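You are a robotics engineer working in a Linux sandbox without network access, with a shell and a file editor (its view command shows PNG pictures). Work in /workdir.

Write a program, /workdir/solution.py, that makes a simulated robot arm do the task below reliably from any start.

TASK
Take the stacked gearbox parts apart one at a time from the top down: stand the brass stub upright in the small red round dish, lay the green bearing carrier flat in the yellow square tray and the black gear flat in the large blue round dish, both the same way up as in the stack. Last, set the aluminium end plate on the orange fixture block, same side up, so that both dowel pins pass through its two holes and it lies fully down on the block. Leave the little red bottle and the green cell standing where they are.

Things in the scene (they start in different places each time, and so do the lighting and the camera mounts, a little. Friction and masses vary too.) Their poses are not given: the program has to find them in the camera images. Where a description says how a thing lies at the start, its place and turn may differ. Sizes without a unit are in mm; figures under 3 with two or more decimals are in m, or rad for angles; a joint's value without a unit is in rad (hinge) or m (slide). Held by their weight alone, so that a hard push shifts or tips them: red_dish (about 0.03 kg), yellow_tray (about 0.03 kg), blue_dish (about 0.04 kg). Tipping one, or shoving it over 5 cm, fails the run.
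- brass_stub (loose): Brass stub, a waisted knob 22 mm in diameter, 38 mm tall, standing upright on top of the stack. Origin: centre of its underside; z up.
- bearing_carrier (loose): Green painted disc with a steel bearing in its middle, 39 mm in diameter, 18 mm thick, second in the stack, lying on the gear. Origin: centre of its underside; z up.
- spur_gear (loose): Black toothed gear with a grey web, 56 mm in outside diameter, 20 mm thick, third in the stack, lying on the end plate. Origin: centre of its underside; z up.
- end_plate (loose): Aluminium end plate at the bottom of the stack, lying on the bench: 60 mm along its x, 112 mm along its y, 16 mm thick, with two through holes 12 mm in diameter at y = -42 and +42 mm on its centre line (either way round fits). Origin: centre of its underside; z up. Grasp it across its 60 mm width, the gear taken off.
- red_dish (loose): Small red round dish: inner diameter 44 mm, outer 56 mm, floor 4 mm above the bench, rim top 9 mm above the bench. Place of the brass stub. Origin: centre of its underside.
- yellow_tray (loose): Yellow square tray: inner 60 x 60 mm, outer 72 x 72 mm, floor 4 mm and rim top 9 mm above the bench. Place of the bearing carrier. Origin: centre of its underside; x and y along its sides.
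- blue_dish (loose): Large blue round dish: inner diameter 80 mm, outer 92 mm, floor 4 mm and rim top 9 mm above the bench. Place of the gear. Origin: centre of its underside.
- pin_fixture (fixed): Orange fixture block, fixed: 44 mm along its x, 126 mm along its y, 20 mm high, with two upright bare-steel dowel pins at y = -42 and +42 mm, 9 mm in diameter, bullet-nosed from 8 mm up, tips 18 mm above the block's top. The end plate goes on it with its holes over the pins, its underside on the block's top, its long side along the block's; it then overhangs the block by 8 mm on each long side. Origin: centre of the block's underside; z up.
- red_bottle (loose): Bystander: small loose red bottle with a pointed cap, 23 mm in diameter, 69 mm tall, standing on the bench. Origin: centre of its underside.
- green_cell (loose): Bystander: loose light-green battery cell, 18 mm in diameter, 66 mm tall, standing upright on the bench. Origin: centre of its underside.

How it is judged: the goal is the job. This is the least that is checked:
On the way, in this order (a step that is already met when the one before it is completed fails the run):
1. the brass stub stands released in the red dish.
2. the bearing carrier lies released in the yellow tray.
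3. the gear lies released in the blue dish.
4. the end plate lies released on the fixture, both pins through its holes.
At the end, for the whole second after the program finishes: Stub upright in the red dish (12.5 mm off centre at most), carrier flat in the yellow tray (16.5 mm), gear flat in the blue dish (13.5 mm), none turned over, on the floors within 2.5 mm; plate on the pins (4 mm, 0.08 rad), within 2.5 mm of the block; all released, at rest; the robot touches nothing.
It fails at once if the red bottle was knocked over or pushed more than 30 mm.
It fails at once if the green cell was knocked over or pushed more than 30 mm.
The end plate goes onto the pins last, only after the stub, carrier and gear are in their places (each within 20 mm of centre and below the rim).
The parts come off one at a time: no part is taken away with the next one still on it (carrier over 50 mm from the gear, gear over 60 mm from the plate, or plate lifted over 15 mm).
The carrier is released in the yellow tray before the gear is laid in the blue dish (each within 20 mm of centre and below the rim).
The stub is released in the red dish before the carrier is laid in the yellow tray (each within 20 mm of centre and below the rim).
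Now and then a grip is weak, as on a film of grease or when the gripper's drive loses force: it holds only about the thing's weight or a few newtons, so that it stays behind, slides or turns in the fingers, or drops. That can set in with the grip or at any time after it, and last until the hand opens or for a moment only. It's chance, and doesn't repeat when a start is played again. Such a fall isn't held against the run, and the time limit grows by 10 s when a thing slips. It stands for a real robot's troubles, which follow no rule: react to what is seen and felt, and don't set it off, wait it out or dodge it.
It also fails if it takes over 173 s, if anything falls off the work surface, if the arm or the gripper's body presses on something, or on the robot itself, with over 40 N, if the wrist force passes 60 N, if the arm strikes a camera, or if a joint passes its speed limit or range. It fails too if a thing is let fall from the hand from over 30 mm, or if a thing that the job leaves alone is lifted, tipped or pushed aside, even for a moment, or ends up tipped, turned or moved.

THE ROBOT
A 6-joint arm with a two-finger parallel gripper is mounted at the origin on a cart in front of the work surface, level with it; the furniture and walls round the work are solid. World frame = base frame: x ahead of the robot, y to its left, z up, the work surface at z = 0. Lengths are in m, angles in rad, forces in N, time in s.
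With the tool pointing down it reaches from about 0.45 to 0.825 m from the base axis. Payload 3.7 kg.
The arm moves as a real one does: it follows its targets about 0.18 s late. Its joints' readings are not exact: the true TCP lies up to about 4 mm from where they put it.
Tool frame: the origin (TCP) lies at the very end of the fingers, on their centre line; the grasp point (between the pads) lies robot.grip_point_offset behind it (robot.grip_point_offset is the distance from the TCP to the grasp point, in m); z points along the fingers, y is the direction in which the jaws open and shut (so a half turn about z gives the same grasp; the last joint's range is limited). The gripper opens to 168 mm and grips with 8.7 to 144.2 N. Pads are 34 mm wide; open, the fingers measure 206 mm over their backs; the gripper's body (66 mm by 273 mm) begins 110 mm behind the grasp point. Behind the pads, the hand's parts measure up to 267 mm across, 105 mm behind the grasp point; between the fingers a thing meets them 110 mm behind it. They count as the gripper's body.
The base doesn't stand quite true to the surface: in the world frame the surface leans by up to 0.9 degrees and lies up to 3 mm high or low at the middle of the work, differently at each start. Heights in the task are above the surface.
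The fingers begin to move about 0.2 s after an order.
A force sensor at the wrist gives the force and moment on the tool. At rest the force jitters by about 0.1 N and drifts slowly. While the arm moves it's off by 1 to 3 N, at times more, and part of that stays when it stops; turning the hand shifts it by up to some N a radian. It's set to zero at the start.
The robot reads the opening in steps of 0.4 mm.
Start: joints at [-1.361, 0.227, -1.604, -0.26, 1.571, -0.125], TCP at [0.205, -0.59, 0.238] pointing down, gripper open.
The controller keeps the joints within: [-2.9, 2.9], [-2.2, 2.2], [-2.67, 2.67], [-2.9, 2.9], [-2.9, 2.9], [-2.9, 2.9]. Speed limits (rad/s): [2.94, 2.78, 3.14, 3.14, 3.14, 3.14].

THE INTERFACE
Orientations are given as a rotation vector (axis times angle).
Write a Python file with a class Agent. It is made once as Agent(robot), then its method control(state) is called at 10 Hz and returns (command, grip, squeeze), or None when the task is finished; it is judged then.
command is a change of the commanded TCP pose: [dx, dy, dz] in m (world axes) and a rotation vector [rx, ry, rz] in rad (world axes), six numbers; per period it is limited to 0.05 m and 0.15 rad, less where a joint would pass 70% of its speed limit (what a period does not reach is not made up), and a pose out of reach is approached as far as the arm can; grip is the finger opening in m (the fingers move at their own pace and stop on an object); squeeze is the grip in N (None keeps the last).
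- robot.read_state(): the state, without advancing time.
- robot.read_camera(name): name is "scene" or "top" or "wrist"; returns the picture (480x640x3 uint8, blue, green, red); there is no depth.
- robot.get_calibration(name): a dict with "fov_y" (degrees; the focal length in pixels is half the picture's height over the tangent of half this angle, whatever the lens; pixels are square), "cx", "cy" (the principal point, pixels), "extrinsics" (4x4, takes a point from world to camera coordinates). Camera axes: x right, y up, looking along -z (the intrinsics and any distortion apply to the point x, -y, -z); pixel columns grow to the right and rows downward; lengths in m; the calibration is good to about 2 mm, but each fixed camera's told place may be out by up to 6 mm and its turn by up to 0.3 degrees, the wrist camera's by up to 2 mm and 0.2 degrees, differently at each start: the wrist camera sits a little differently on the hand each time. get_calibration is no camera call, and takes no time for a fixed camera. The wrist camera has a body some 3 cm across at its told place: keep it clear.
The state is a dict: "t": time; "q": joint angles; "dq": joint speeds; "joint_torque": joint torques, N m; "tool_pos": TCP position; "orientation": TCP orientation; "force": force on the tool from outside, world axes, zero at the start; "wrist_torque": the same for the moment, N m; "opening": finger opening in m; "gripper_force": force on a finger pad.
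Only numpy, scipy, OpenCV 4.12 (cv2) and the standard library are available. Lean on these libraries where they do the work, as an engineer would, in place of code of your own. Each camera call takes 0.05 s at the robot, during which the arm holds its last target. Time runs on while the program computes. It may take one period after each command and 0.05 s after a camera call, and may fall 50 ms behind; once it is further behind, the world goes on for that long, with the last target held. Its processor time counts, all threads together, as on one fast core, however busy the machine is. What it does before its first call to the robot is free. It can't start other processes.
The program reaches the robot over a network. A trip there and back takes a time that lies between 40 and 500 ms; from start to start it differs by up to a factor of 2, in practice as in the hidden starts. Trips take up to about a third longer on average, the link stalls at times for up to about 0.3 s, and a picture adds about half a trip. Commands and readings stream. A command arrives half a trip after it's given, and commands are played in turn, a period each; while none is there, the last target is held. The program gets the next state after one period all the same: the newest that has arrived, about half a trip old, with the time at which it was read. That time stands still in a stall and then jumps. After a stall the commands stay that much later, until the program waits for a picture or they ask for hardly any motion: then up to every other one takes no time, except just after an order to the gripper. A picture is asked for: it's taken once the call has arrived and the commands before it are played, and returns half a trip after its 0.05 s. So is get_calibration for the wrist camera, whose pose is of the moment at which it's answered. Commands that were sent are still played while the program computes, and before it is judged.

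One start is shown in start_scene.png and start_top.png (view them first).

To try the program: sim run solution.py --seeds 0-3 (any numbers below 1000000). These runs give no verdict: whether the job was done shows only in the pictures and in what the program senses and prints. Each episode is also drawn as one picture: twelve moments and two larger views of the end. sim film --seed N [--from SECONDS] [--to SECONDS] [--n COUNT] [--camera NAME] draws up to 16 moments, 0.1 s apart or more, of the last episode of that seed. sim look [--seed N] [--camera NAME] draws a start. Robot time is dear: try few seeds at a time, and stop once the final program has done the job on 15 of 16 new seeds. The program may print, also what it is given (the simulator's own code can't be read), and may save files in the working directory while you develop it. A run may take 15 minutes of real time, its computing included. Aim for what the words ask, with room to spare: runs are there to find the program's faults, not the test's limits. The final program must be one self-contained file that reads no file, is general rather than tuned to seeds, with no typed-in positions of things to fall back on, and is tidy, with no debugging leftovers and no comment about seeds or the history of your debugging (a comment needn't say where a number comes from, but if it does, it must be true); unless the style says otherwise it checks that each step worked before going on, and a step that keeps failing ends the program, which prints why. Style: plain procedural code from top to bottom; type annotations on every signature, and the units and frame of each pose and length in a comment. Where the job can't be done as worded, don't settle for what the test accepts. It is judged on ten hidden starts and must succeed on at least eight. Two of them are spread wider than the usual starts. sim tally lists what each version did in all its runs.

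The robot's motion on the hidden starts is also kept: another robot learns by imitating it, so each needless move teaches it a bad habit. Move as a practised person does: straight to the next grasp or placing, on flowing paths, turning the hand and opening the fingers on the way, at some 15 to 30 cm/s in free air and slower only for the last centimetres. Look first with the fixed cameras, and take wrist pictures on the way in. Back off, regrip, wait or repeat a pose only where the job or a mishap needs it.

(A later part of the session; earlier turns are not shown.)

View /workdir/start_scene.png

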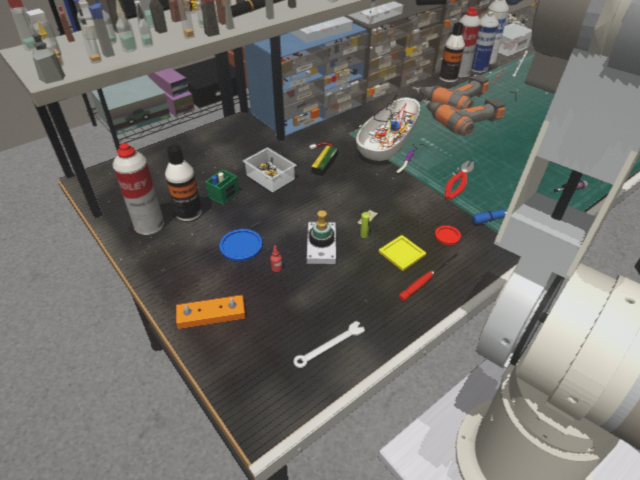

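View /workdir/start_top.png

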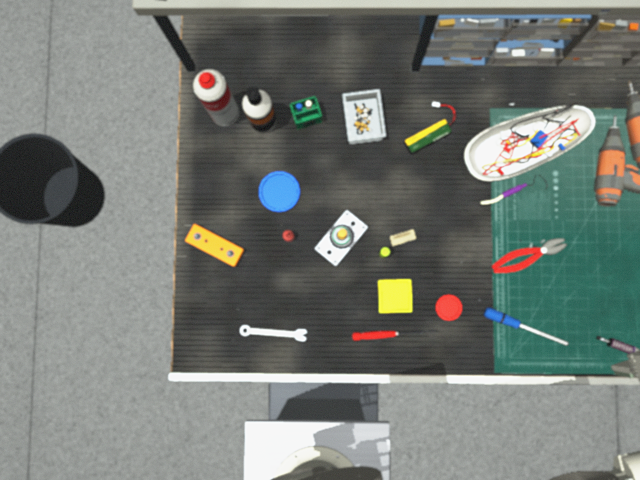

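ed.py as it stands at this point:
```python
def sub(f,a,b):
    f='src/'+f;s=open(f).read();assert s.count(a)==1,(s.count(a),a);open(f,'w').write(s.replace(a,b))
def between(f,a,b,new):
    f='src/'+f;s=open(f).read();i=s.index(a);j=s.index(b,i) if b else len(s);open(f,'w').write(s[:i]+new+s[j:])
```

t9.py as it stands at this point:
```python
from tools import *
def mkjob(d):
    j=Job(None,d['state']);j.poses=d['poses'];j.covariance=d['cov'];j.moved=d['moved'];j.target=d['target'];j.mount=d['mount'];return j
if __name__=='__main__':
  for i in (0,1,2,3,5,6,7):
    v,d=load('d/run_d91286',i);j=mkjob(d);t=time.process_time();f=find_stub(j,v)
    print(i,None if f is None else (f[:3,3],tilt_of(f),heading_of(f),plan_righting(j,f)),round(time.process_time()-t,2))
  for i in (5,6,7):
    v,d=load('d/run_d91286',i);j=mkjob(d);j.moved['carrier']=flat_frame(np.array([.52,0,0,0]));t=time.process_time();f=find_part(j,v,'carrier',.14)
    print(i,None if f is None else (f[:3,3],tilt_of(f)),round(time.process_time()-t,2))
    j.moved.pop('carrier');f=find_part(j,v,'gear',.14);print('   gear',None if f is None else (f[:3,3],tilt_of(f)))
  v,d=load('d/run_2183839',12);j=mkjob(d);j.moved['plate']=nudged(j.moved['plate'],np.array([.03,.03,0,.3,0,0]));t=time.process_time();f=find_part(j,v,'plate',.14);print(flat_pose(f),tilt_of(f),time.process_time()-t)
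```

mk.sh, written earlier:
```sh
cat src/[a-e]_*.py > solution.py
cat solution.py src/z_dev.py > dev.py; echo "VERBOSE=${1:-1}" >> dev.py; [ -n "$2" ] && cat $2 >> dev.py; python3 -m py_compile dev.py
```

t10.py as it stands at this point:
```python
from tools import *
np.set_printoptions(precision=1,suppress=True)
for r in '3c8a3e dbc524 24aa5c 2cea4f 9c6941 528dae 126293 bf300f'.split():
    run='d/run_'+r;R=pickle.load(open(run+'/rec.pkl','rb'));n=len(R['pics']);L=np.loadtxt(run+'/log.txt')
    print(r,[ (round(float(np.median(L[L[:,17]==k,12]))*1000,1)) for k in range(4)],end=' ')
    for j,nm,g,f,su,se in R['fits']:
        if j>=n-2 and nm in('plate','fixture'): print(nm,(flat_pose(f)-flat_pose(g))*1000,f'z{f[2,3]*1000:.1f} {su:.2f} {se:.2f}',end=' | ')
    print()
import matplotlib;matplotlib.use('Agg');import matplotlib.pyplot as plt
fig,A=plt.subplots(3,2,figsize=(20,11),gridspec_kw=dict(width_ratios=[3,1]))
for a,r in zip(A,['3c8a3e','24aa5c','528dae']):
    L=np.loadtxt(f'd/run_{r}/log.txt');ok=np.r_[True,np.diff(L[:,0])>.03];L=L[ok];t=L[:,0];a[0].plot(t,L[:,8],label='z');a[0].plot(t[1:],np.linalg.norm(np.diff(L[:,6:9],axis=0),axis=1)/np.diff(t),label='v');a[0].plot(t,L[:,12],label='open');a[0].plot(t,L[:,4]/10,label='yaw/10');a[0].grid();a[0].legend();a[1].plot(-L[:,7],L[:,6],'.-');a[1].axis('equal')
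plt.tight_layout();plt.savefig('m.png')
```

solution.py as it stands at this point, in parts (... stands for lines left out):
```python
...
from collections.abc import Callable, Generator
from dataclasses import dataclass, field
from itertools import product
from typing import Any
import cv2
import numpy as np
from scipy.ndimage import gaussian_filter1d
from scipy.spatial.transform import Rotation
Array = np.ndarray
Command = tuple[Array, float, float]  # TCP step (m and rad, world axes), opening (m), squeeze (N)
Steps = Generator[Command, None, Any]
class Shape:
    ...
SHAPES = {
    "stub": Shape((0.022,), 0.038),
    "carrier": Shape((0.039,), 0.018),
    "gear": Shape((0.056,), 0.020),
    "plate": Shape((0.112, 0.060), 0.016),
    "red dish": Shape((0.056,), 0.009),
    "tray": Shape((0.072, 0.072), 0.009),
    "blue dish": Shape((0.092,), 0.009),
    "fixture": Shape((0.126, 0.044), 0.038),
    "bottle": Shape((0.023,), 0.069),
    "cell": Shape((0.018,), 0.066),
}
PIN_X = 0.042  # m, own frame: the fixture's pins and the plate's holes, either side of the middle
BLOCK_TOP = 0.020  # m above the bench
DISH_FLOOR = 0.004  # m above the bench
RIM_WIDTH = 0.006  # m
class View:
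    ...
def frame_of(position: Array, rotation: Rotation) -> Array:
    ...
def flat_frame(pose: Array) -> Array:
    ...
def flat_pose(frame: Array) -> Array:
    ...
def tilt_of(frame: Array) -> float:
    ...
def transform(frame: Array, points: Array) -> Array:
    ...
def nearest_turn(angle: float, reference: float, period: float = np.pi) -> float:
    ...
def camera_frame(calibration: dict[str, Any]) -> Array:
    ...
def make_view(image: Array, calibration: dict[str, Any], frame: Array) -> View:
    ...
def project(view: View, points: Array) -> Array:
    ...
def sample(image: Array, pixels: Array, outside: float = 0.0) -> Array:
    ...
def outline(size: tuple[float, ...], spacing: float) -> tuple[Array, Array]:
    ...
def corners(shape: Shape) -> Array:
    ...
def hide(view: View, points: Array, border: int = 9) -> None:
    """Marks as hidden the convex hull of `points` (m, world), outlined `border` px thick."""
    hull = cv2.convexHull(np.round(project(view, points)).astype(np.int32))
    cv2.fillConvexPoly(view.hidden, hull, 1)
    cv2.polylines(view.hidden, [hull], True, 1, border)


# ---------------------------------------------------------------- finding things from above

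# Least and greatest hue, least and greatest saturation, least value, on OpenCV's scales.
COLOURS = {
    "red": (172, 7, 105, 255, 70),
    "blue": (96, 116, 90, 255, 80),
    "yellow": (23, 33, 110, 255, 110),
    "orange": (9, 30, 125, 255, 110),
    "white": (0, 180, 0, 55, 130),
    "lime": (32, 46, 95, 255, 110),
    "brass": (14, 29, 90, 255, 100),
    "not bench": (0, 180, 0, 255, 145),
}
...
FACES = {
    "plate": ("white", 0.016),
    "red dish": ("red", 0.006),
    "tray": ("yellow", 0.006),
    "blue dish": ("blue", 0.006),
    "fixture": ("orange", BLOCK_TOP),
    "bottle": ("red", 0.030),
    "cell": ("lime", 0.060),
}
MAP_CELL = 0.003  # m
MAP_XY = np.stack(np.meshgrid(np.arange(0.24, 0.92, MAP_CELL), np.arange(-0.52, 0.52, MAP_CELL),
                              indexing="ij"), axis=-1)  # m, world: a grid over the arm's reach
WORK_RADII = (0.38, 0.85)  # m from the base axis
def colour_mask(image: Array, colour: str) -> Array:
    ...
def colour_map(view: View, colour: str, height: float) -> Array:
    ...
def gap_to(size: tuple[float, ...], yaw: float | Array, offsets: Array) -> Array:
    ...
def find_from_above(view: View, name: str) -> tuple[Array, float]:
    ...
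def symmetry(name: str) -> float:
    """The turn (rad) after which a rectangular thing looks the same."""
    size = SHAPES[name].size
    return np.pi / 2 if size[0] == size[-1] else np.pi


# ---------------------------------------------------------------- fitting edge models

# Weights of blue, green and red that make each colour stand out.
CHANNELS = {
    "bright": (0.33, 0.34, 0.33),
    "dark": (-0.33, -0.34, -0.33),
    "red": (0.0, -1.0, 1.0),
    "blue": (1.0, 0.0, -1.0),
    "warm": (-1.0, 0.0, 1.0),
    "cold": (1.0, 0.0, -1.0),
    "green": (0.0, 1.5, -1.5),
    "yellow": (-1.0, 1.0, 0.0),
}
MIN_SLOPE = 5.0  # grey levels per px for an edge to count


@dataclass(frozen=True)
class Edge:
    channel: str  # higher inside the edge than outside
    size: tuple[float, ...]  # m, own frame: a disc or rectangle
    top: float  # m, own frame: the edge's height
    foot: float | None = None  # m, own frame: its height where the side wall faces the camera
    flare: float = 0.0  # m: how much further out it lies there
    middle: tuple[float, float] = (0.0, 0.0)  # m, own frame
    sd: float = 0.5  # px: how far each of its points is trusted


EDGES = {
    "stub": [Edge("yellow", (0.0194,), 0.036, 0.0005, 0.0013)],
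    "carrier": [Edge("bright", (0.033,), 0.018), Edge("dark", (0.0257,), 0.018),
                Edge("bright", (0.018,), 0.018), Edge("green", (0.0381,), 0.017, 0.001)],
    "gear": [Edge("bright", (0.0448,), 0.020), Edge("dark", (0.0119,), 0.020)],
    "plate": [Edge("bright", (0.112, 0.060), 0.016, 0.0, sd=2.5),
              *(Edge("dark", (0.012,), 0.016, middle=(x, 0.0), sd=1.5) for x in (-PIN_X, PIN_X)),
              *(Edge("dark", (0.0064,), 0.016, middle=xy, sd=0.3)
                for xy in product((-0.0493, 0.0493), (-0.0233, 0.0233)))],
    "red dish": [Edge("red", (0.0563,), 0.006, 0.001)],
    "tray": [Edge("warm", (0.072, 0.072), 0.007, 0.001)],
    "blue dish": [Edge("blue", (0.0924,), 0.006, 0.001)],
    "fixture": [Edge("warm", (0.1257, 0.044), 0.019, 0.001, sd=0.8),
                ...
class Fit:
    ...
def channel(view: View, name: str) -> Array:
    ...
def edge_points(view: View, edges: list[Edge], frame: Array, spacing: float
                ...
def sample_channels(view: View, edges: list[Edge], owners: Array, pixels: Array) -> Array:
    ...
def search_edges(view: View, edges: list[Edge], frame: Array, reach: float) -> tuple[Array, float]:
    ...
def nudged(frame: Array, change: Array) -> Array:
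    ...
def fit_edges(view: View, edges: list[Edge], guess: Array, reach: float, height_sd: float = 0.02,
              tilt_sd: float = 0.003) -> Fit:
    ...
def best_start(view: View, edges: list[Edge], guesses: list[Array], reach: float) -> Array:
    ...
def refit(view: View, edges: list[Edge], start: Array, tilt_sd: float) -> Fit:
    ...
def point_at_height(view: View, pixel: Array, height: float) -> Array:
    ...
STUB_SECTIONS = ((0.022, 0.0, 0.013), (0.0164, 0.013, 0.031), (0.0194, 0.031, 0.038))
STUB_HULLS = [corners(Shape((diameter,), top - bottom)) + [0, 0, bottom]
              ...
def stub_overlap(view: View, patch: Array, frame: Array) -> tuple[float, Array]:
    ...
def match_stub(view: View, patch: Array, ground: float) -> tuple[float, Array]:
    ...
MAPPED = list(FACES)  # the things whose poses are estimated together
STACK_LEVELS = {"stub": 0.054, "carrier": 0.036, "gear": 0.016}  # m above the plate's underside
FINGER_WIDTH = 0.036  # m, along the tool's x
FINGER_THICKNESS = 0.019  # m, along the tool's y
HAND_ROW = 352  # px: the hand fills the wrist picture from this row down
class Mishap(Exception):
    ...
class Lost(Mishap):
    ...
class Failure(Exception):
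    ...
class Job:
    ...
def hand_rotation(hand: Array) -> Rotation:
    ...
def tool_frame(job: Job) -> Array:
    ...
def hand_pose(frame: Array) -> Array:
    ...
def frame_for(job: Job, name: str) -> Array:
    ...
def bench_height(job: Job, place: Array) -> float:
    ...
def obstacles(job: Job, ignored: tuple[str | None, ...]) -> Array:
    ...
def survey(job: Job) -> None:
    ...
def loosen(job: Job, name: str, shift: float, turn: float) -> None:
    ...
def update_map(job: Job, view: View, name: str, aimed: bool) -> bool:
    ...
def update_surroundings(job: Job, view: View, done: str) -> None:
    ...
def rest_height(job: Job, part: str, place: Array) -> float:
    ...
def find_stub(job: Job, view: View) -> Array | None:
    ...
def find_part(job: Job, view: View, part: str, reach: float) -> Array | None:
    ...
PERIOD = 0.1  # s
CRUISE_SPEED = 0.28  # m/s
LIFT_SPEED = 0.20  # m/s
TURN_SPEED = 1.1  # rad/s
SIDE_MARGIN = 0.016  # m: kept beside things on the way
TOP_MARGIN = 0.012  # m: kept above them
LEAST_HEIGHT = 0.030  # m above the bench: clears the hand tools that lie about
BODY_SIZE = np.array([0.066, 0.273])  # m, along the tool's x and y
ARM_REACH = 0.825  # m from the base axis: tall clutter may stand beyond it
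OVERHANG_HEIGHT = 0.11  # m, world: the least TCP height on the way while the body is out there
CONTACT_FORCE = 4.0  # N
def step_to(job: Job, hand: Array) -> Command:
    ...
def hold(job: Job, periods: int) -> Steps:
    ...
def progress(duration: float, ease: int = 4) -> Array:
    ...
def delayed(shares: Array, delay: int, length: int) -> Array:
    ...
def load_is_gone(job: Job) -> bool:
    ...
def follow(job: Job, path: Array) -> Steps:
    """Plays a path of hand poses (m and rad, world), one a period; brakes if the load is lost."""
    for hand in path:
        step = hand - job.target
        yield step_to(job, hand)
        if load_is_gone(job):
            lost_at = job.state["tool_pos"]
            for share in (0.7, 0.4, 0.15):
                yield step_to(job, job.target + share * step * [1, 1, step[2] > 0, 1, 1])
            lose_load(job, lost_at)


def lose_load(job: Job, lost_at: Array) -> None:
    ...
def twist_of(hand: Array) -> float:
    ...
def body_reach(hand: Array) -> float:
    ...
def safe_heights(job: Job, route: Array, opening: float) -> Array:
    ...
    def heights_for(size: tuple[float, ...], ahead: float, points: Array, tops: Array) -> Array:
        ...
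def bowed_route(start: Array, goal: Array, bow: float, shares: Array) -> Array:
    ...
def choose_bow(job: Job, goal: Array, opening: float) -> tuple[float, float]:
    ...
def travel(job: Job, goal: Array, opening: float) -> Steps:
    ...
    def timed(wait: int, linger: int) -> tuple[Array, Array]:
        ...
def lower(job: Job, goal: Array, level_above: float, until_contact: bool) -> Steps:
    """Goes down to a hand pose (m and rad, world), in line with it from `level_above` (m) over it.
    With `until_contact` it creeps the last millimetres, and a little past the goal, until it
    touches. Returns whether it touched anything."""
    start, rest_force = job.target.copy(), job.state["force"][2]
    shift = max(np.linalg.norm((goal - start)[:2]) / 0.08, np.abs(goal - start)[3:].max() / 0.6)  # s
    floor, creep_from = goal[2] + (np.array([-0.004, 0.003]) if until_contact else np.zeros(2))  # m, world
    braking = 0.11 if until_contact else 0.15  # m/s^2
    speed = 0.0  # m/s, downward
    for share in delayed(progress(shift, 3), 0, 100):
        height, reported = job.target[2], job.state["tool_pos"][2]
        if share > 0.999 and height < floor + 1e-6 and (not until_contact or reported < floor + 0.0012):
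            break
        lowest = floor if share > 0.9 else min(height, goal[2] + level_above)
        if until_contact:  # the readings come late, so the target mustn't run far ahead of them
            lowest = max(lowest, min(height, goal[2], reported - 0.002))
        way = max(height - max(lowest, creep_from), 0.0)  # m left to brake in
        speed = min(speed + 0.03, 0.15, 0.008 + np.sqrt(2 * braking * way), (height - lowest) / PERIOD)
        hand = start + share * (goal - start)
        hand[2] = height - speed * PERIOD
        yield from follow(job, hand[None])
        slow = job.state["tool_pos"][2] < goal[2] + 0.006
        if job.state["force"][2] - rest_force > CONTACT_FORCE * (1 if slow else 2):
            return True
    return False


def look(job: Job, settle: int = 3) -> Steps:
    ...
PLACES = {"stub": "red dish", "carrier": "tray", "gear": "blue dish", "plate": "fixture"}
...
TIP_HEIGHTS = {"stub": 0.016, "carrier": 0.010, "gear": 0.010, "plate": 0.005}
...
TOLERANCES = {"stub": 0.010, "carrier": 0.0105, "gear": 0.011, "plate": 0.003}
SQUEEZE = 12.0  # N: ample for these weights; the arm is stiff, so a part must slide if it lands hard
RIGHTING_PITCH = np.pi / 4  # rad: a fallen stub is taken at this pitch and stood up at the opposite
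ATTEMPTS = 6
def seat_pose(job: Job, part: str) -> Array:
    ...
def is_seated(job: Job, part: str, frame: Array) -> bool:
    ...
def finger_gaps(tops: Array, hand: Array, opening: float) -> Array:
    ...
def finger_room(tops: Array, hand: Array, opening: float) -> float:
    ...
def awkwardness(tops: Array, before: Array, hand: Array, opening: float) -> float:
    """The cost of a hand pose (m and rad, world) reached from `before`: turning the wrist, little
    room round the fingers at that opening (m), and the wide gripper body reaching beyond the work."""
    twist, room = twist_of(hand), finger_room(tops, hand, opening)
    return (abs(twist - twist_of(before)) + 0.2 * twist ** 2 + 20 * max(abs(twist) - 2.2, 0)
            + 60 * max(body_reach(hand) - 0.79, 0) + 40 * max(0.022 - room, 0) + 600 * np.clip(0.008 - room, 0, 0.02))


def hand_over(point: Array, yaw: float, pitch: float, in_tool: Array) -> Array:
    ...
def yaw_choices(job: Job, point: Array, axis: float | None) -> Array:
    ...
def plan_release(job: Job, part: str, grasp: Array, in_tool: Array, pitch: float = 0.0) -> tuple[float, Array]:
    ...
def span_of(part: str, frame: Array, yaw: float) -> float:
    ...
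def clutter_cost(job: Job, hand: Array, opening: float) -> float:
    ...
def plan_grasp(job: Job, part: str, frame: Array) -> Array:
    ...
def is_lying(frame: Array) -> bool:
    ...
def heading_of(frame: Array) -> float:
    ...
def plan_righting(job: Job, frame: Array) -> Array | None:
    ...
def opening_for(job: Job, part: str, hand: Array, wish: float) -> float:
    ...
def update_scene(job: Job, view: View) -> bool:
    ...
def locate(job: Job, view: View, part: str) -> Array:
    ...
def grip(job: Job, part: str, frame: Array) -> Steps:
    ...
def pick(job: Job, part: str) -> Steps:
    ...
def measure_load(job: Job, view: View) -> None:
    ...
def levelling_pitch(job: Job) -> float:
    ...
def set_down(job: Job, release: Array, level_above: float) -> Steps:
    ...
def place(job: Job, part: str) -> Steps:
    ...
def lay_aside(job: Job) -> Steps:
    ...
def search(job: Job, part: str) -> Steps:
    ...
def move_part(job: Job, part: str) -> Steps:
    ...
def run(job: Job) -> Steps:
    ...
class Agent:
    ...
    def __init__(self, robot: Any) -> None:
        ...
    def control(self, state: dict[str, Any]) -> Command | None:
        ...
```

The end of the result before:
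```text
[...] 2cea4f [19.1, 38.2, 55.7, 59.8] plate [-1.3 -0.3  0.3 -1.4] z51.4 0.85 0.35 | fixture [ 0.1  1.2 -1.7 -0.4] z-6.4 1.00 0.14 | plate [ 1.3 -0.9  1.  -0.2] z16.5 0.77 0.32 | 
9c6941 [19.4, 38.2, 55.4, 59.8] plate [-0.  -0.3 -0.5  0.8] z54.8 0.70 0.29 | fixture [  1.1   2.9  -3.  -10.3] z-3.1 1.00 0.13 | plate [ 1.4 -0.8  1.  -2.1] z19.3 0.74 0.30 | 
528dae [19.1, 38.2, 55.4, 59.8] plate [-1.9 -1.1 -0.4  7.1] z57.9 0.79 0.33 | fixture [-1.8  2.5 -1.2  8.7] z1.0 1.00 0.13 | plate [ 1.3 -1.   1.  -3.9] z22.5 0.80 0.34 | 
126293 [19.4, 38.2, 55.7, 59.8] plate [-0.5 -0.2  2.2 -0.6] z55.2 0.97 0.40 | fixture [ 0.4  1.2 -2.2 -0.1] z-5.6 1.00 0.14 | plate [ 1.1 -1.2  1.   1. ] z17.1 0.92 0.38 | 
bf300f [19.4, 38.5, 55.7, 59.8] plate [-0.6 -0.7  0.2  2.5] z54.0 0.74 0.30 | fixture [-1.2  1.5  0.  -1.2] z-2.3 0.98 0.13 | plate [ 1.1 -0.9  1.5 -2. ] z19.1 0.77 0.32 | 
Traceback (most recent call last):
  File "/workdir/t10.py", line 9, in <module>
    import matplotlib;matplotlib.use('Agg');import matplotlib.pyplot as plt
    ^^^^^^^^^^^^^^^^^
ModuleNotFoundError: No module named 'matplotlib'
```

```bash
cd /workdir; cat > plot.py <<'E'
import sys,cv2,numpy as np
I=[]
for r in sys.argv[1:]:
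    L=np.loadtxt(f'{r}/log.txt');L=L[np.r_[True,np.diff(L[:,0])>.04]];t=L[:,0];im=np.full((400,2000,3),255,np.uint8);k=1580/t[-1]
    for y in np.arange(0,.36,.05): cv2.line(im,(0,int(390-y*1000)),(1590,int(390-y*1000)),(220,220,220))
    for x in range(0,int(t[-1]),5): cv2.putText(im,str(x),(int(x*k),12),0,.4,0)
    pl=lambda x,y,c:cv2.polylines(im,[np.c_[x,y].astype(np.int32)],False,c,1,cv2.LINE_AA)
    pl(t*k,390-L[:,8]*1000,(255,0,0));pl(t[1:]*k,390-1000*np.linalg.norm(np.diff(L[:,6:9],axis=0),axis=1)/np.diff(t),(0,0,255));pl(t*k,390-L[:,12]*1000,(0,160,0));pl(t*k,200-L[:,4]*100,(150,150,150))
    pl(1760-L[:,7]*400,420-L[:,6]*500,(0,0,0));I.append(im)
cv2.imwrite('m.png',np.vstack(I))
E
python3 plot.py d/run_3c8a3e d/run_24aa5c d/run_528dae d/run_dbc524
```

View /workdir/m.png

View /workdir/pics/film_19_101.png

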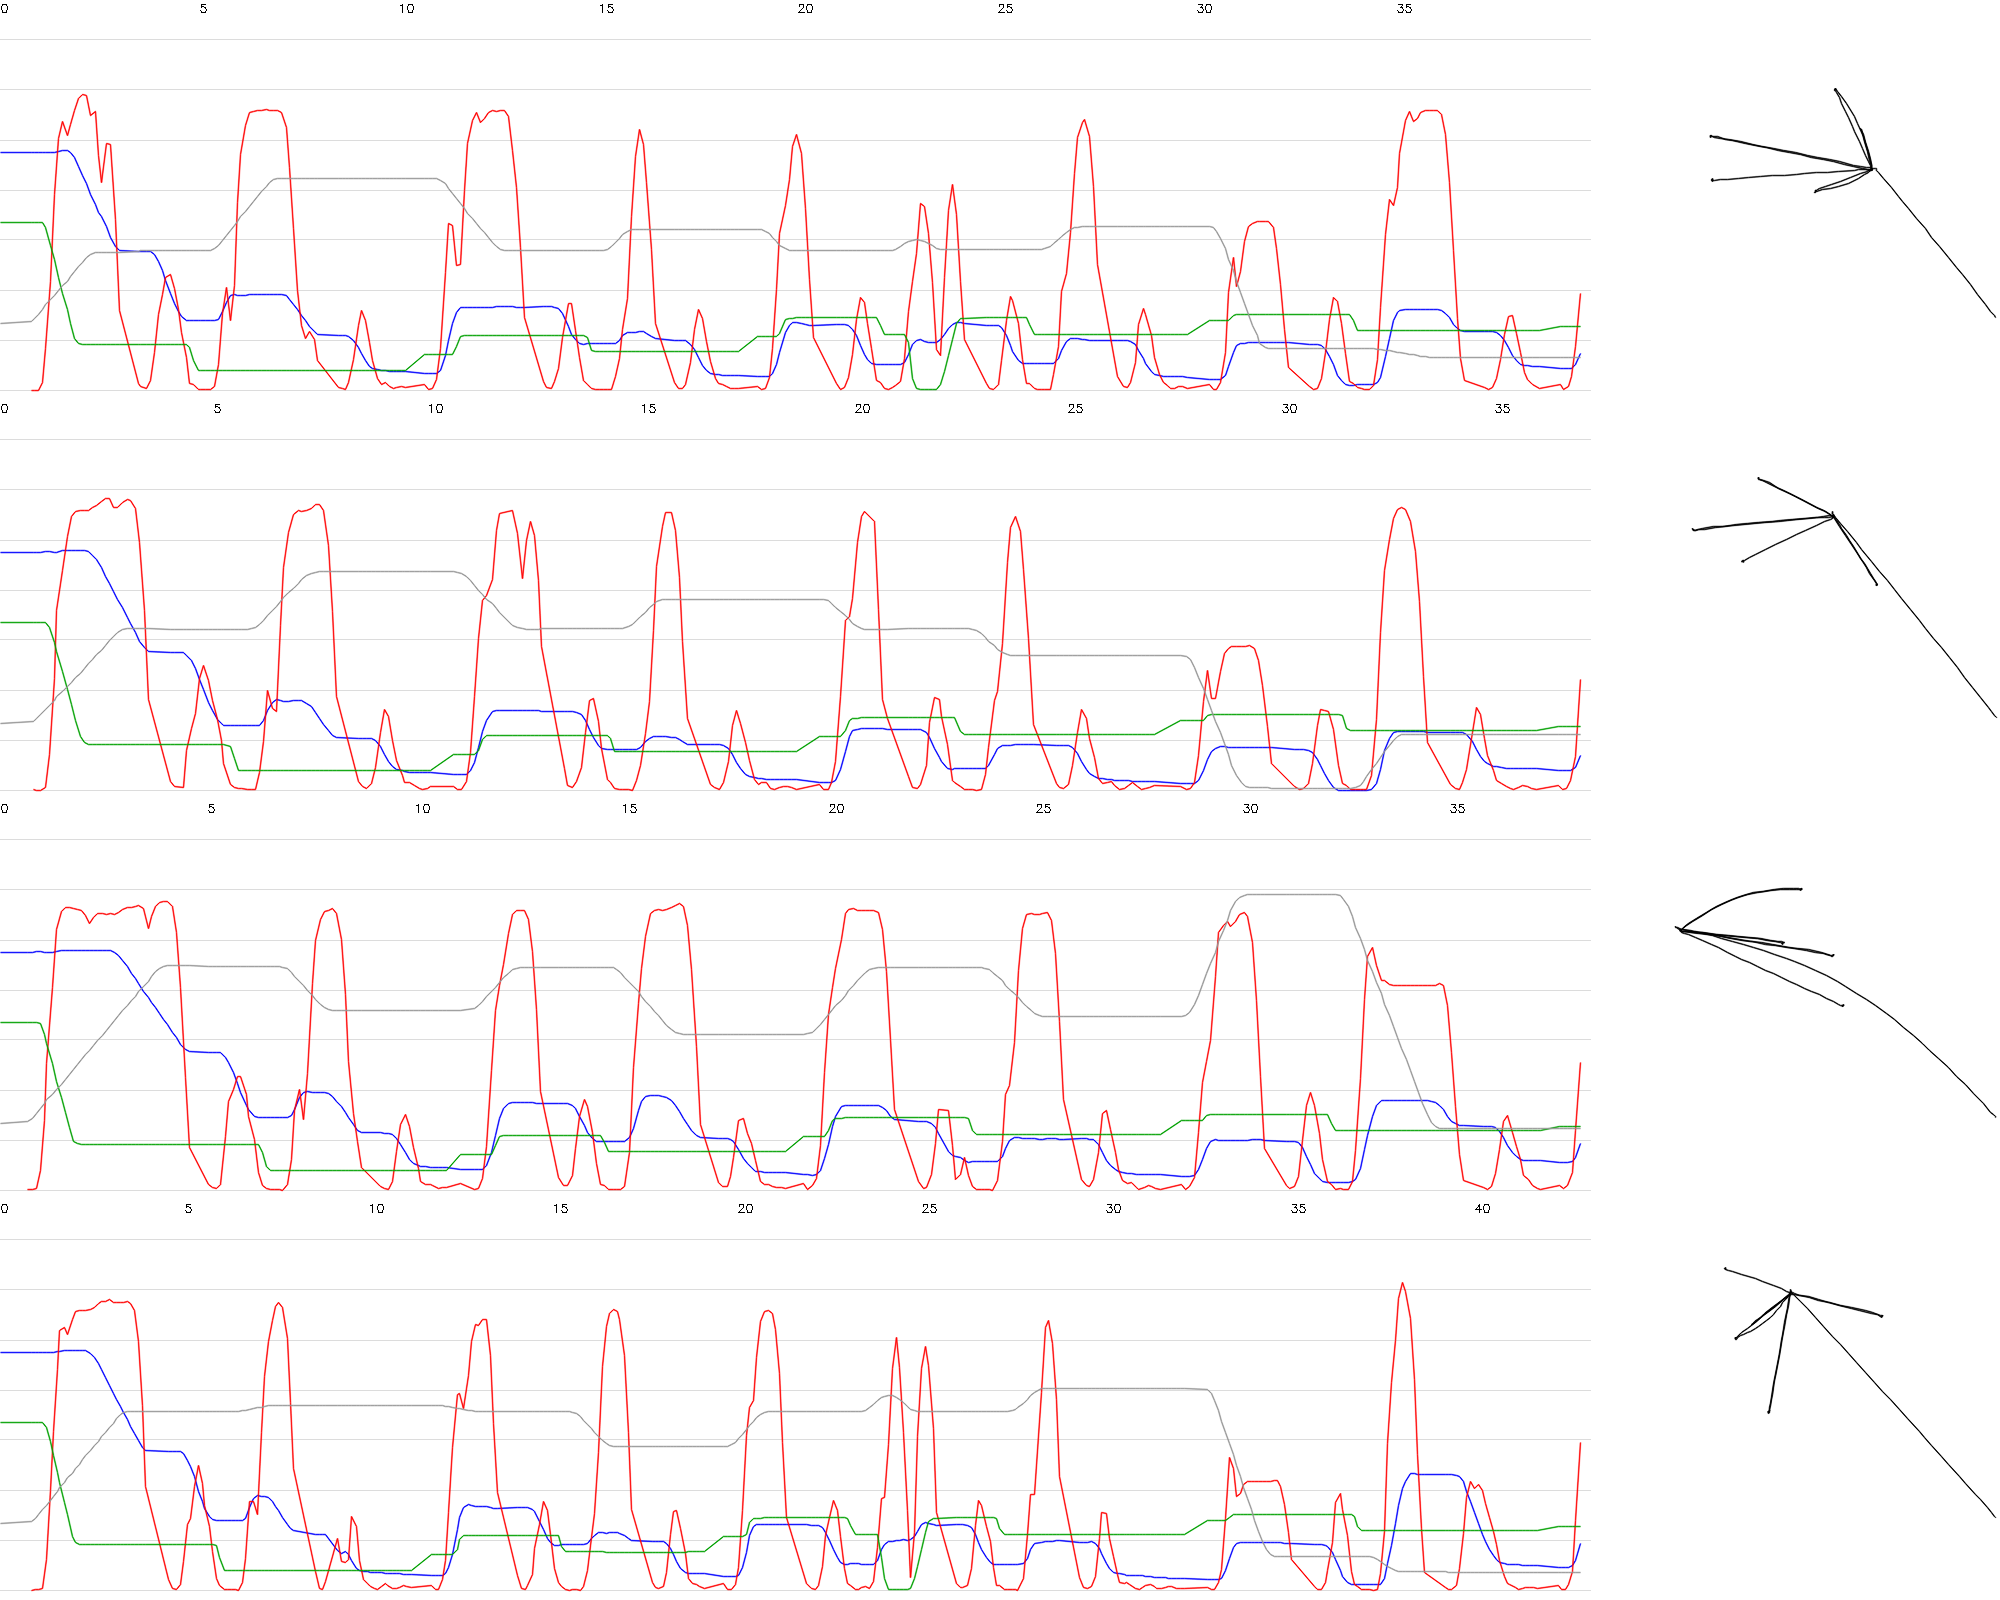

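```text
The path /workdir/pics/film_19_101.png does not exist. Please provide a valid path.
```

```bash
cd /workdir; python3 - <<'E'
from ed import *
sub('b_vision.py','(0.1257, 0.044)','(0.1255, 0.0435)')
sub('b_vision.py','(14, 29, 90, 255, 100)','(14, 29, 80, 255, 90)')
sub('d_motion.py','[-0.004, 0.003]','[-0.003, 0.003]')
sub('d_motion.py','''            for share in (0.7, 0.4, 0.15):
                yield step_to(job, job.target + share * step * [1, 1, step[2] > 0, 1, 1])
''','''            step[2] = max(step[2], lost_at[2] - hand[2], 0.0)  # the shut fingers mustn't come down on it
            for share in (0.7, 0.4, 0.15):
                yield step_to(job, job.target + share * step)
''')
sub('e_job.py','''    return (abs(twist - twist_of(before)) + 0.2 * twist ** 2 + 20 * max(abs(twist) - 2.2, 0)
''','''    turning = 0.7 * abs(twist - twist_of(before)) + 0.3 * abs(hand[3] - before[3])  # rad
    return (turning + 0.2 * twist ** 2 + 20 * max(abs(twist) - 2.2, 0)
''')
E
sh mk.sh 0; cat > t11.py <<'E'
from t9 import *
np.set_printoptions(precision=1,suppress=True)
for run in sorted(glob.glob('d/run_*'),key=os.path.getmtime):
    if not os.path.exists(run+'/rec.pkl'):continue
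    R=pickle.load(open(run+'/rec.pkl','rb'));seen=set();out=[]
    for j,n,g,f,su,se in R['fits']:
        if j>=0 and n in STACK_LEVELS and n not in seen and su>.7:
            seen.add(n);v,d=load(run,j);jb=mkjob(d)
            if j+1<len(R['pics']): jb.poses=load(run,j+1)[1]['poses']
            r=find_part(jb,v,n,.04);out.append(f"{n} {None if r is None else (r[:3,3]-f[:3,3])*1000} {0 if r is None else tilt_of(r):.2f}")
    print(run,*out)
E
OMP_NUM_THREADS=1 python3 t11.py; awk 'length>120' solution.py; wc -l solution.py
```

```text
d/run_2180134 stub [-0.6  0.2  0.2] 0.00
d/run_2181214 stub [-0.6  0.2  0.2] 0.00 carrier [-0.1  0.  -0.4] 0.00 gear [-0.1  0.  -0.2] 0.00
d/run_2182613 stub [-0.7  0.1  0.1] 0.00 carrier [0.  0.  0.1] 0.00 gear [-0.1  0.  -0.3] 0.00
d/run_2182618 stub [-1.   0.3  0.1] 0.00 carrier [-0.1  0.1 -0.5] 0.00 gear [-0.1  0.1 -0.3] 0.00
d/run_2182609 stub [-0.5  0.2  0.2] 0.00 carrier [0.1 0.  0.3] 0.00 gear [ 0.1 -0.   0.4] 0.00
d/run_2183826 stub [-0.6  0.   0.1] 0.00 carrier [ 0.1 -0.1  0.4] 0.00 gear [-0.1  0.  -0.4] 0.00
d/run_2183839 stub [-0.5  0.4  0.2] 0.00 carrier [ 0.  -0.   0.3] 0.00 gear [-0.1  0.1 -0.2] 0.00
d/run_27f5e6 stub [ 0.3 -0.   0.2] 0.00 carrier [ 0.1 -0.   0.3] 0.00 gear [0. 0. 0.] 0.00
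d/run_3a8643 stub [ 0.2 -0.1  0.2] 0.00 carrier [ 0.2 -0.1  0.6] 0.00 gear [-0.1  0.  -0.1] 0.00
d/run_0d48d6 stub [ 0.3 -0.   0.2] 0.00 carrier [ 0.1 -0.   0.4] 0.00 gear [-0.1  0.  -0.2] 0.00
d/run_394218 stub [0.2 0.1 0.2] 0.00 carrier [0.  0.  0.1] 0.00 gear [-0.2 -0.  -0.4] 0.00
d/run_2cea4f stub [-0.3 -0.1  0.1] 0.00 carrier [ 0.1 -0.   0.2] 0.00 gear [-0.1  0.  -0.2] 0.00
d/run_24aa5c stub [ 0.6 -0.3  0.2] 0.00 carrier [ 0.  -0.   0.1] 0.00 gear [-0.1  0.1 -0.3] 0.00
d/run_3c8a3e stub [ 0.1 -0.3  0.2] 0.00 carrier [-0.1  0.1 -0.4] 0.00 gear [-0.   0.  -0.1] 0.00
d/run_dbc524 stub [ 0.  -0.1  0. ] 0.00 carrier [-0.1  0.  -0.5] 0.00 gear [-0.1  0.  -0.3] 0.00
d/run_9c6941 stub [0.2 0.  0.2] 0.00 carrier [-0.1  0.  -0.4] 0.00 gear [-0.1  0.  -0.1] 0.00
d/run_528dae stub [0.5 0.1 0.2] 0.00 carrier [0.  0.  0.1] 0.00 gear [-0.1 -0.  -0.3] 0.00
d/run_bf300f stub [ 0.4 -0.1  0.2] 0.00 carrier [-0.   0.  -0.1] 0.00 gear [-0.1  0.  -0.4] 0.00
d/run_126293 stub [ 0.1 -0.1  0.1] 0.00 carrier [ 0.1 -0.   0.2] 0.00 gear [0.  0.  0.1] 0.00
1253 solution.py
```

```bash
cd /workdir; sed -n 1,420p solution.py
```

```bash
cd /workdir; sed -n 420,860p solution.py
```

```bash
cd /workdir; sed -n 860,1260p solution.py
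```

```text
"""Takes the gearbox stack apart from the top down and puts each part in its place.

Frames: "world" is the robot's base frame. "tool" has its origin at the fingertips, z along the
fingers and y along the jaws' travel. A thing's own frame has its origin in the middle of its
underside, z up, and x along its long side. A "pose" is [x, y, z, yaw] in the world, a "hand pose"
is [x, y, z, yaw, pitch] of the TCP in the world, and a "frame" is a 4x4 matrix into the world.
Lengths are in m, angles in rad, forces in N and times in s.
"""

from collections.abc import Callable, Generator
from dataclasses import dataclass, field
from itertools import product
from typing import Any

import cv2
import numpy as np
from scipy.ndimage import gaussian_filter1d
from scipy.spatial.transform import Rotation

Array = np.ndarray
Command = tuple[Array, float, float]  # TCP step (m and rad, world axes), opening (m), squeeze (N)
Steps = Generator[Command, None, Any]


@dataclass(frozen=True)
class Shape:
    size: tuple[float, ...]  # m, own frame: (diameter,) or (length along x, width along y)
    height: float  # m


SHAPES = {
    "stub": Shape((0.022,), 0.038),
    "carrier": Shape((0.039,), 0.018),
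    "gear": Shape((0.056,), 0.020),
    "plate": Shape((0.112, 0.060), 0.016),
    "red dish": Shape((0.056,), 0.009),
    "tray": Shape((0.072, 0.072), 0.009),
    "blue dish": Shape((0.092,), 0.009),
    "fixture": Shape((0.126, 0.044), 0.038),
    "bottle": Shape((0.023,), 0.069),
    "cell": Shape((0.018,), 0.066),
}
PIN_X = 0.042  # m, own frame: the fixture's pins and the plate's holes, either side of the middle
BLOCK_TOP = 0.020  # m above the bench
DISH_FLOOR = 0.004  # m above the bench
RIM_WIDTH = 0.006  # m


# ---------------------------------------------------------------- geometry and cameras

@dataclass
class View:
    image: Array  # blue, green, red
    focal: float  # px
    centre: Array  # px: the principal point
    frame: Array  # camera (x right, y down, z ahead) into the world, m
    hidden: Array  # true at the pixels that the hand or its load covers
    channels: dict[str, Array] = field(default_factory=dict)


def frame_of(position: Array, rotation: Rotation) -> Array:
    """The 4x4 frame at `position` (m, world) with that rotation."""
    frame = np.eye(4)
    frame[:3, :3], frame[:3, 3] = rotation.as_matrix(), position
    return frame


def flat_frame(pose: Array) -> Array:
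    """The frame of a thing that stands level at `pose` (m and rad, world)."""
    return frame_of(pose[:3], Rotation.from_euler("z", pose[3]))


def flat_pose(frame: Array) -> Array:
    """The pose (m and rad, world) of a frame, its tilt left out."""
    return np.append(frame[:3, 3], np.arctan2(frame[1, 0], frame[0, 0]))


def tilt_of(frame: Array) -> float:
    """The angle (rad) between a frame's z axis and the vertical."""
    return float(np.arccos(np.clip(frame[2, 2], -1, 1)))


def transform(frame: Array, points: Array) -> Array:
    """Points (m) given in `frame`, expressed in the world."""
    return points @ frame[:3, :3].T + frame[:3, 3]


def nearest_turn(angle: float, reference: float, period: float = np.pi) -> float:
    """`angle` plus the multiple of `period` that brings it nearest to `reference` (all rad)."""
    return reference + (angle - reference + period / 2) % period - period / 2


def camera_frame(calibration: dict[str, Any]) -> Array:
    """The camera's frame (x right, y down, z ahead; m, world)."""
    return np.linalg.inv(calibration["extrinsics"]) @ np.diag([1.0, -1.0, -1.0, 1.0])


def make_view(image: Array, calibration: dict[str, Any], frame: Array) -> View:
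    """A picture taken by a camera at `frame` (m, world)."""
    focal = image.shape[0] / 2 / np.tan(np.radians(calibration["fov_y"]) / 2)
    centre = np.array([calibration["cx"], calibration["cy"]])
    return View(image, focal, centre, frame, np.zeros(image.shape[:2], np.uint8))


def project(view: View, points: Array) -> Array:
    """The pixels (column, row) of points (m, world)."""
    local = (points - view.frame[:3, 3]) @ view.frame[:3, :3]
    return local[..., :2] / np.maximum(local[..., 2:], 1e-3) * view.focal + view.centre


def sample(image: Array, pixels: Array, outside: float = 0.0) -> Array:
    """The image's values at a two-dimensional array of pixels (column, row)."""
    return cv2.remap(image, pixels.astype(np.float32), None, cv2.INTER_LINEAR, borderValue=outside)


def outline(size: tuple[float, ...], spacing: float) -> tuple[Array, Array]:
    """Points (m, own frame, `spacing` m apart) and outward normals round a disc or rectangle."""
    if len(size) == 1:
        angles = np.linspace(0, 2 * np.pi, max(12, int(np.pi * size[0] / spacing)), endpoint=False)
        normals = np.column_stack([np.cos(angles), np.sin(angles)])
        return normals * size[0] / 2, normals
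    points, normals = [], []
    for axis, sign in product((0, 1), (1, -1)):
        normal, side = sign * np.eye(2)[axis], np.eye(2)[1 - axis]
        reach = size[1 - axis] / 2 - spacing
        for along in np.linspace(-reach, reach, int(2 * reach / spacing) + 1):
            points.append(normal * size[axis] / 2 + side * along)
            normals.append(normal)
    return np.array(points), np.array(normals)


def corners(shape: Shape) -> Array:
    """Points (m, own frame) whose convex hull is the shape."""
    if len(shape.size) == 1:
        rim = outline(shape.size, 0.005)[0]
    else:
        rim = np.array(list(product((-0.5, 0.5), repeat=2))) * shape.size
    return np.array([[x, y, z] for x, y in rim for z in (0.0, shape.height)])


def hide(view: View, points: Array, border: int = 9) -> None:
    """Marks as hidden the convex hull of `points` (m, world), outlined `border` px thick."""
    hull = cv2.convexHull(np.round(project(view, points)).astype(np.int32))
    cv2.fillConvexPoly(view.hidden, hull, 1)
    cv2.polylines(view.hidden, [hull], True, 1, border)


# ---------------------------------------------------------------- finding things from above

# Least and greatest hue, least and greatest saturation, least value, on OpenCV's scales.
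COLOURS = {
    "red": (172, 7, 105, 255, 70),
    "blue": (96, 116, 90, 255, 80),
    "yellow": (23, 33, 110, 255, 110),
    "orange": (9, 30, 125, 255, 110),
    "white": (0, 180, 0, 55, 130),
    "lime": (32, 46, 95, 255, 110),
    "brass": (14, 29, 80, 255, 90),
    "not bench": (0, 180, 0, 255, 145),
}
# The colour of each thing seen from above, and the height (m above the bench) of that face.
FACES = {
    "plate": ("white", 0.016),
    "red dish": ("red", 0.006),
    "tray": ("yellow", 0.006),
    "blue dish": ("blue", 0.006),
    "fixture": ("orange", BLOCK_TOP),
    "bottle": ("red", 0.030),
    "cell": ("lime", 0.060),
}
MAP_CELL = 0.003  # m
MAP_XY = np.stack(np.meshgrid(np.arange(0.24, 0.92, MAP_CELL), np.arange(-0.52, 0.52, MAP_CELL),
                              indexing="ij"), axis=-1)  # m, world: a grid over the arm's reach
WORK_RADII = (0.38, 0.85)  # m from the base axis


def colour_mask(image: Array, colour: str) -> Array:
    """1 at the pixels of that colour, else 0."""
    hue, saturation, value = cv2.split(cv2.cvtColor(image, cv2.COLOR_BGR2HSV))
    first, last, palest, richest, darkest = COLOURS[colour]
    in_hue = (hue >= first) & (hue <= last) if first <= last else (hue >= first) | (hue <= last)
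    return (in_hue & (saturation >= palest) & (saturation <= richest)
            & (value >= darkest)).astype(np.float32)


def colour_map(view: View, colour: str, height: float) -> Array:
    """The colour mask laid out on MAP_XY at `height` (m, world)."""
    points = np.dstack([MAP_XY, np.full(MAP_XY.shape[:2], height)])
    return sample(colour_mask(view.image, colour), project(view, points))


def gap_to(size: tuple[float, ...], yaw: float | Array, offsets: Array) -> Array:
    """Signed distance (m) from a disc or rectangle turned by `yaw` (rad) to the points that lie
    `offsets` (m, world x and y) from its middle."""
    if len(size) == 1:
        return np.linalg.norm(offsets, axis=-1) - size[0] / 2
    x, y = offsets[..., 0], offsets[..., 1]
    along = np.abs(x * np.cos(yaw) + y * np.sin(yaw)) - size[0] / 2
    across = np.abs(y * np.cos(yaw) - x * np.sin(yaw)) - size[1] / 2
    return (np.hypot(np.maximum(along, 0), np.maximum(across, 0))
            + np.minimum(np.maximum(along, across), 0))


def find_from_above(view: View, name: str) -> tuple[Array, float]:
    """The pose (m and rad, world) at which a patch of the thing's colour best matches its outline,
    and the quality of the match, up to 1."""
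    size, (colour, height) = SHAPES[name].size, FACES[name]
    patches = colour_map(view, colour, height)
    radius = np.linalg.norm(MAP_XY, axis=-1)
    allowed = (radius > WORK_RADII[0]) & (radius < WORK_RADII[1])
    covered = 0.0  # m: the radius of the middle that other parts cover
    if name == "plate":
        covered = 0.033
        stub_tops = cv2.blur(colour_map(view, "brass", 0.085), (5, 5)) > 0.5
        allowed &= cv2.dilate(stub_tops.astype(np.uint8), np.ones((9, 9))) > 0
    cells = int(np.linalg.norm(size) / 2 / MAP_CELL) + 4
    steps = np.arange(-cells, cells + 1) * MAP_CELL
    offsets = np.stack(np.meshgrid(steps, steps, indexing="ij"), axis=-1)
    best_pose, best_score = np.zeros(4), -1.0
    for yaw in np.arange(0, symmetry(name), np.pi / 24) if len(size) == 2 else [0.0]:
        gap = gap_to(size, yaw, offsets)
        inside = (gap < 0) & (np.linalg.norm(offsets, axis=-1) >= covered)
        border = (gap > 0.002) & (gap < 0.010)
        scores = cv2.filter2D(patches, -1, inside / inside.sum() - border / border.sum()) * allowed
        cell = np.unravel_index(scores.argmax(), scores.shape)
        if scores[cell] > best_score:
            best_score = float(scores[cell])
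            near = (scores >= 0.85 * best_score) & (gap_to((0.02,), 0.0, MAP_XY - MAP_XY[cell]) < 0)
            best_pose = np.array([*MAP_XY[near].mean(axis=0), 0.0, yaw])
    return best_pose, best_score


def symmetry(name: str) -> float:
    """The turn (rad) after which a rectangular thing looks the same."""
    size = SHAPES[name].size
    return np.pi / 2 if size[0] == size[-1] else np.pi


# ---------------------------------------------------------------- fitting edge models

# Weights of blue, green and red that make each colour stand out.
CHANNELS = {
    "bright": (0.33, 0.34, 0.33),
    "dark": (-0.33, -0.34, -0.33),
    "red": (0.0, -1.0, 1.0),
    "blue": (1.0, 0.0, -1.0),
    "warm": (-1.0, 0.0, 1.0),
    "cold": (1.0, 0.0, -1.0),
    "green": (0.0, 1.5, -1.5),
    "yellow": (-1.0, 1.0, 0.0),
}
MIN_SLOPE = 5.0  # grey levels per px for an edge to count


@dataclass(frozen=True)
class Edge:
    channel: str  # higher inside the edge than outside
    size: tuple[float, ...]  # m, own frame: a disc or rectangle
    top: float  # m, own frame: the edge's height
    foot: float | None = None  # m, own frame: its height where the side wall faces the camera
    flare: float = 0.0  # m: how much further out it lies there
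    middle: tuple[float, float] = (0.0, 0.0)  # m, own frame
    sd: float = 0.5  # px: how far each of its points is trusted


EDGES = {
    "stub": [Edge("yellow", (0.0194,), 0.036, 0.0005, 0.0013)],
    "carrier": [Edge("bright", (0.033,), 0.018), Edge("dark", (0.0257,), 0.018),
                Edge("bright", (0.018,), 0.018), Edge("green", (0.0381,), 0.017, 0.001)],
    "gear": [Edge("bright", (0.0448,), 0.020), Edge("dark", (0.0119,), 0.020)],
    "plate": [Edge("bright", (0.112, 0.060), 0.016, 0.0, sd=2.5),
              *(Edge("dark", (0.012,), 0.016, middle=(x, 0.0), sd=1.5) for x in (-PIN_X, PIN_X)),
              *(Edge("dark", (0.0064,), 0.016, middle=xy, sd=0.3)
                for xy in product((-0.0493, 0.0493), (-0.0233, 0.0233)))],
    "red dish": [Edge("red", (0.0563,), 0.006, 0.001)],
    "tray": [Edge("warm", (0.072, 0.072), 0.007, 0.001)],
    "blue dish": [Edge("blue", (0.0924,), 0.006, 0.001)],
    "fixture": [Edge("warm", (0.1255, 0.0435), 0.019, 0.001, sd=0.8),
                *(Edge("cold", (0.0165,), BLOCK_TOP, middle=(x, 0.0)) for x in (-PIN_X, PIN_X)),
                *(Edge("cold", (0.0062,), BLOCK_TOP, middle=(x, 0.0)) for x in (-0.020, 0.020))],
    "bottle": [Edge("red", (0.023,), 0.036, 0.001, sd=1.0)],
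    "cell": [Edge("yellow", (0.018,), 0.065, sd=1.0)],
}


@dataclass
class Fit:
    frame: Array  # own frame into the world, m
    covariance: Array  # of the pose (m and rad, world)
    support: float  # the share of the unhidden edge points that were found
    seen: float  # the share of all edge points that were found


def channel(view: View, name: str) -> Array:
    """The picture reduced to one of CHANNELS."""
    if name not in view.channels:
        view.channels[name] = view.image.astype(np.float32) @ np.float32(CHANNELS[name])
    return view.channels[name]


def edge_points(view: View, edges: list[Edge], frame: Array, spacing: float
                ) -> tuple[Array, Array, Array]:
    """Points (m, own frame, `spacing` m apart) on the edges that a thing at `frame` (world) shows
    to the camera, their outward normals in the picture, and the index of each one's edge."""
    eye = transform(np.linalg.inv(frame), view.frame[:3, 3])
    points, normals, owners = [], [], []
    for index, edge in enumerate(edges):
        rim, outward = outline(edge.size, spacing)
        rim = rim + edge.middle
        facing = np.sum((eye[:2] - rim) * outward, axis=1) > 0
        heights = np.where(facing, edge.top if edge.foot is None else edge.foot, edge.top)
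        points.append(np.column_stack([rim + edge.flare * facing[:, None] * outward, heights]))
        normals.append(np.column_stack([outward, np.zeros(len(rim))]))
        owners += [index] * len(rim)
    points, normals = np.vstack(points), np.vstack(normals)
    here, beside, out = (project(view, transform(frame, points + 1e-3 * step))
                         for step in (0.0, np.cross(normals, [0, 0, 1]), normals))
    across = (beside - here) @ [[0, 1], [-1, 0]]
    across *= np.sign(np.sum(across * (out - here), axis=1, keepdims=True))
    return points, across / (np.linalg.norm(across, axis=1, keepdims=True) + 1e-9), np.array(owners)


def sample_channels(view: View, edges: list[Edge], owners: Array, pixels: Array) -> Array:
    """Each row of `pixels` (column, row) read from the channel of the edge that owns that row."""
    return np.vstack([sample(channel(view, edge.channel), pixels[owners == index])
                      for index, edge in enumerate(edges)])


def search_edges(view: View, edges: list[Edge], frame: Array, reach: float) -> tuple[Array, float]:
    """`frame` (world) shifted sideways by up to `reach` (m) to where the edges match best, and the
    quality of that match, up to 1."""
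    points, normals, owners = edge_points(view, edges, frame, 0.004)
    steps = np.arange(-reach, reach + 1e-6, np.clip(reach / 20, 0.001, 0.0025))
    shifts = np.stack(np.meshgrid(steps, steps, 0.0), axis=-1).reshape(-1, 3)
    pixels = project(view, transform(frame, points)[:, None] + shifts)
    contrast = (sample_channels(view, edges, owners, pixels - 1.5 * normals[:, None])
                - sample_channels(view, edges, owners, pixels + 1.5 * normals[:, None]))
    shown = sample(view.hidden, pixels, 1) == 0
    scores = np.sum(np.tanh(contrast / 30) * shown, axis=0) / (shown.sum(axis=0) + 0.2 * len(points))
    return nudged(frame, np.append(shifts[scores.argmax()], np.zeros(3))), float(scores.max())


def nudged(frame: Array, change: Array) -> Array:
    """`frame` moved by change[:3] (m, world) and turned about its origin by change[3:6] (rad, about
    the world's z, x and y)."""
    result = frame.copy()
    result[:3, :3] = cv2.Rodrigues(change[[4, 5, 3]])[0] @ frame[:3, :3]
    result[:3, 3] += change[:3]
    return result


def fit_edges(view: View, edges: list[Edge], guess: Array, reach: float, height_sd: float = 0.02,
              tilt_sd: float = 0.003) -> Fit:
    """Fits a thing's edges to the picture. It lies within `reach` (m) sideways of the frame `guess`
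    (world), whose height and tilt are good to `height_sd` (m) and `tilt_sd` (rad)."""
    start = search_edges(view, edges, guess, reach)[0] if reach > 0 else guess
    # The unknowns are a change of frame, and for each edge the px by which blur swells it.
    prior = np.diag(np.array([0.03, 0.03, height_sd, 0.2, tilt_sd, tilt_sd] + [0.3] * len(edges)) ** -2)
    unknowns = np.zeros(len(prior))
    for half_width in (5.0, 3.0, 2.0):  # px either side of the expected edge
        frame = nudged(start, unknowns)
        points, normals, owners = edge_points(view, edges, frame, 0.0015)
        expected = project(view, transform(frame, points))
        offsets = np.arange(-half_width - 1.5, half_width + 1.6, 0.25)
        pixels = expected[:, None] + offsets[:, None] * normals[:, None]
        slopes = -4 * gaussian_filter1d(sample_channels(view, edges, owners, pixels), 2.5, order=1)
        peak = slopes[:, 6:-6].argmax(axis=1) + 6
        before, top, after = (slopes[np.arange(len(peak)), peak + k] for k in (-1, 0, 1))
        shown = sample(view.hidden, pixels, 1).max(axis=1) == 0
        found = shown & (top > MIN_SLOPE) & (top >= before) & (top >= after)
        distance = offsets[peak] + 0.125 * (after - before) / np.maximum(2 * top - before - after, 1e-6)

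        moved = [project(view, transform(nudged(frame, step), points)) for step in 1e-5 * np.eye(6)]
        jacobian = np.column_stack([np.sum((pixel - expected) * normals, axis=1) / 1e-5 for pixel in moved]
                                   + [owners == index for index in range(len(edges))])
        measured = distance + jacobian[:, :6] @ unknowns[:6]
        trust = found / np.array([edge.sd for edge in edges])[owners] ** 2
        for tolerance in half_width * np.array([1.0, 0.5, 0.3, 0.2, 0.2]):  # px
            weights = trust / (1 + ((measured - jacobian @ unknowns) / tolerance) ** 2)
            information = jacobian.T @ (weights[:, None] * jacobian) + prior
            unknowns = np.linalg.solve(information, jacobian.T @ (weights * measured))
    matched = np.sum(found & (np.abs(measured - jacobian @ unknowns) < 0.9))
    return Fit(nudged(start, unknowns), np.linalg.inv(information)[:4, :4],
               matched / max(shown.sum(), 1), matched / len(shown))


def best_start(view: View, edges: list[Edge], guesses: list[Array], reach: float) -> Array:
    """The frame (m, world) that matches best within `reach` (m) of any of the frames `guesses`."""
    frames, scores = zip(*(search_edges(view, edges, guess, reach) for guess in guesses))
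    return frames[np.argmax(scores)]


def refit(view: View, edges: list[Edge], start: Array, tilt_sd: float) -> Fit:
    """Fits twice over from a rough frame (m, world) whose tilt is good to `tilt_sd` (rad)."""
    return fit_edges(view, edges, fit_edges(view, edges, start, 0, 0.02, tilt_sd).frame, 0, 0.02, tilt_sd)


def point_at_height(view: View, pixel: Array, height: float) -> Array:
    """The point (m, world) at `height` (m, world) that a pixel (column, row) shows."""
    ray = view.frame[:3, :3] @ np.append((pixel - view.centre) / view.focal, 1)
    return view.frame[:3, 3] + ray * (height - view.frame[2, 3]) / ray[2]


# The stub's foot, waist and knob, each as (diameter, bottom, top) in m, own frame.
STUB_SECTIONS = ((0.022, 0.0, 0.013), (0.0164, 0.013, 0.031), (0.0194, 0.031, 0.038))
STUB_HULLS = [corners(Shape((diameter,), top - bottom)) + [0, 0, bottom]
              for diameter, bottom, top in STUB_SECTIONS]


def stub_overlap(view: View, patch: Array, frame: Array) -> tuple[float, Array]:
    """How well a stub at `frame` (m, world) covers a patch of the picture (intersection over union)
    and the px (column, row) from the middle of its silhouette to the middle of the patch."""
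    drawn = np.zeros_like(patch)
    for hull in STUB_HULLS:
        pixels = np.round(16 * project(view, transform(frame, hull))).astype(np.int32)
        cv2.fillConvexPoly(drawn, cv2.convexHull(pixels), 1, shift=4)
    drawn[view.hidden > 0] = 0
    if not drawn.any():
        return 0.0, np.zeros(2)
    middles = [cv2.findNonZero(mask).mean(axis=(0, 1)) for mask in (patch, drawn)]
```

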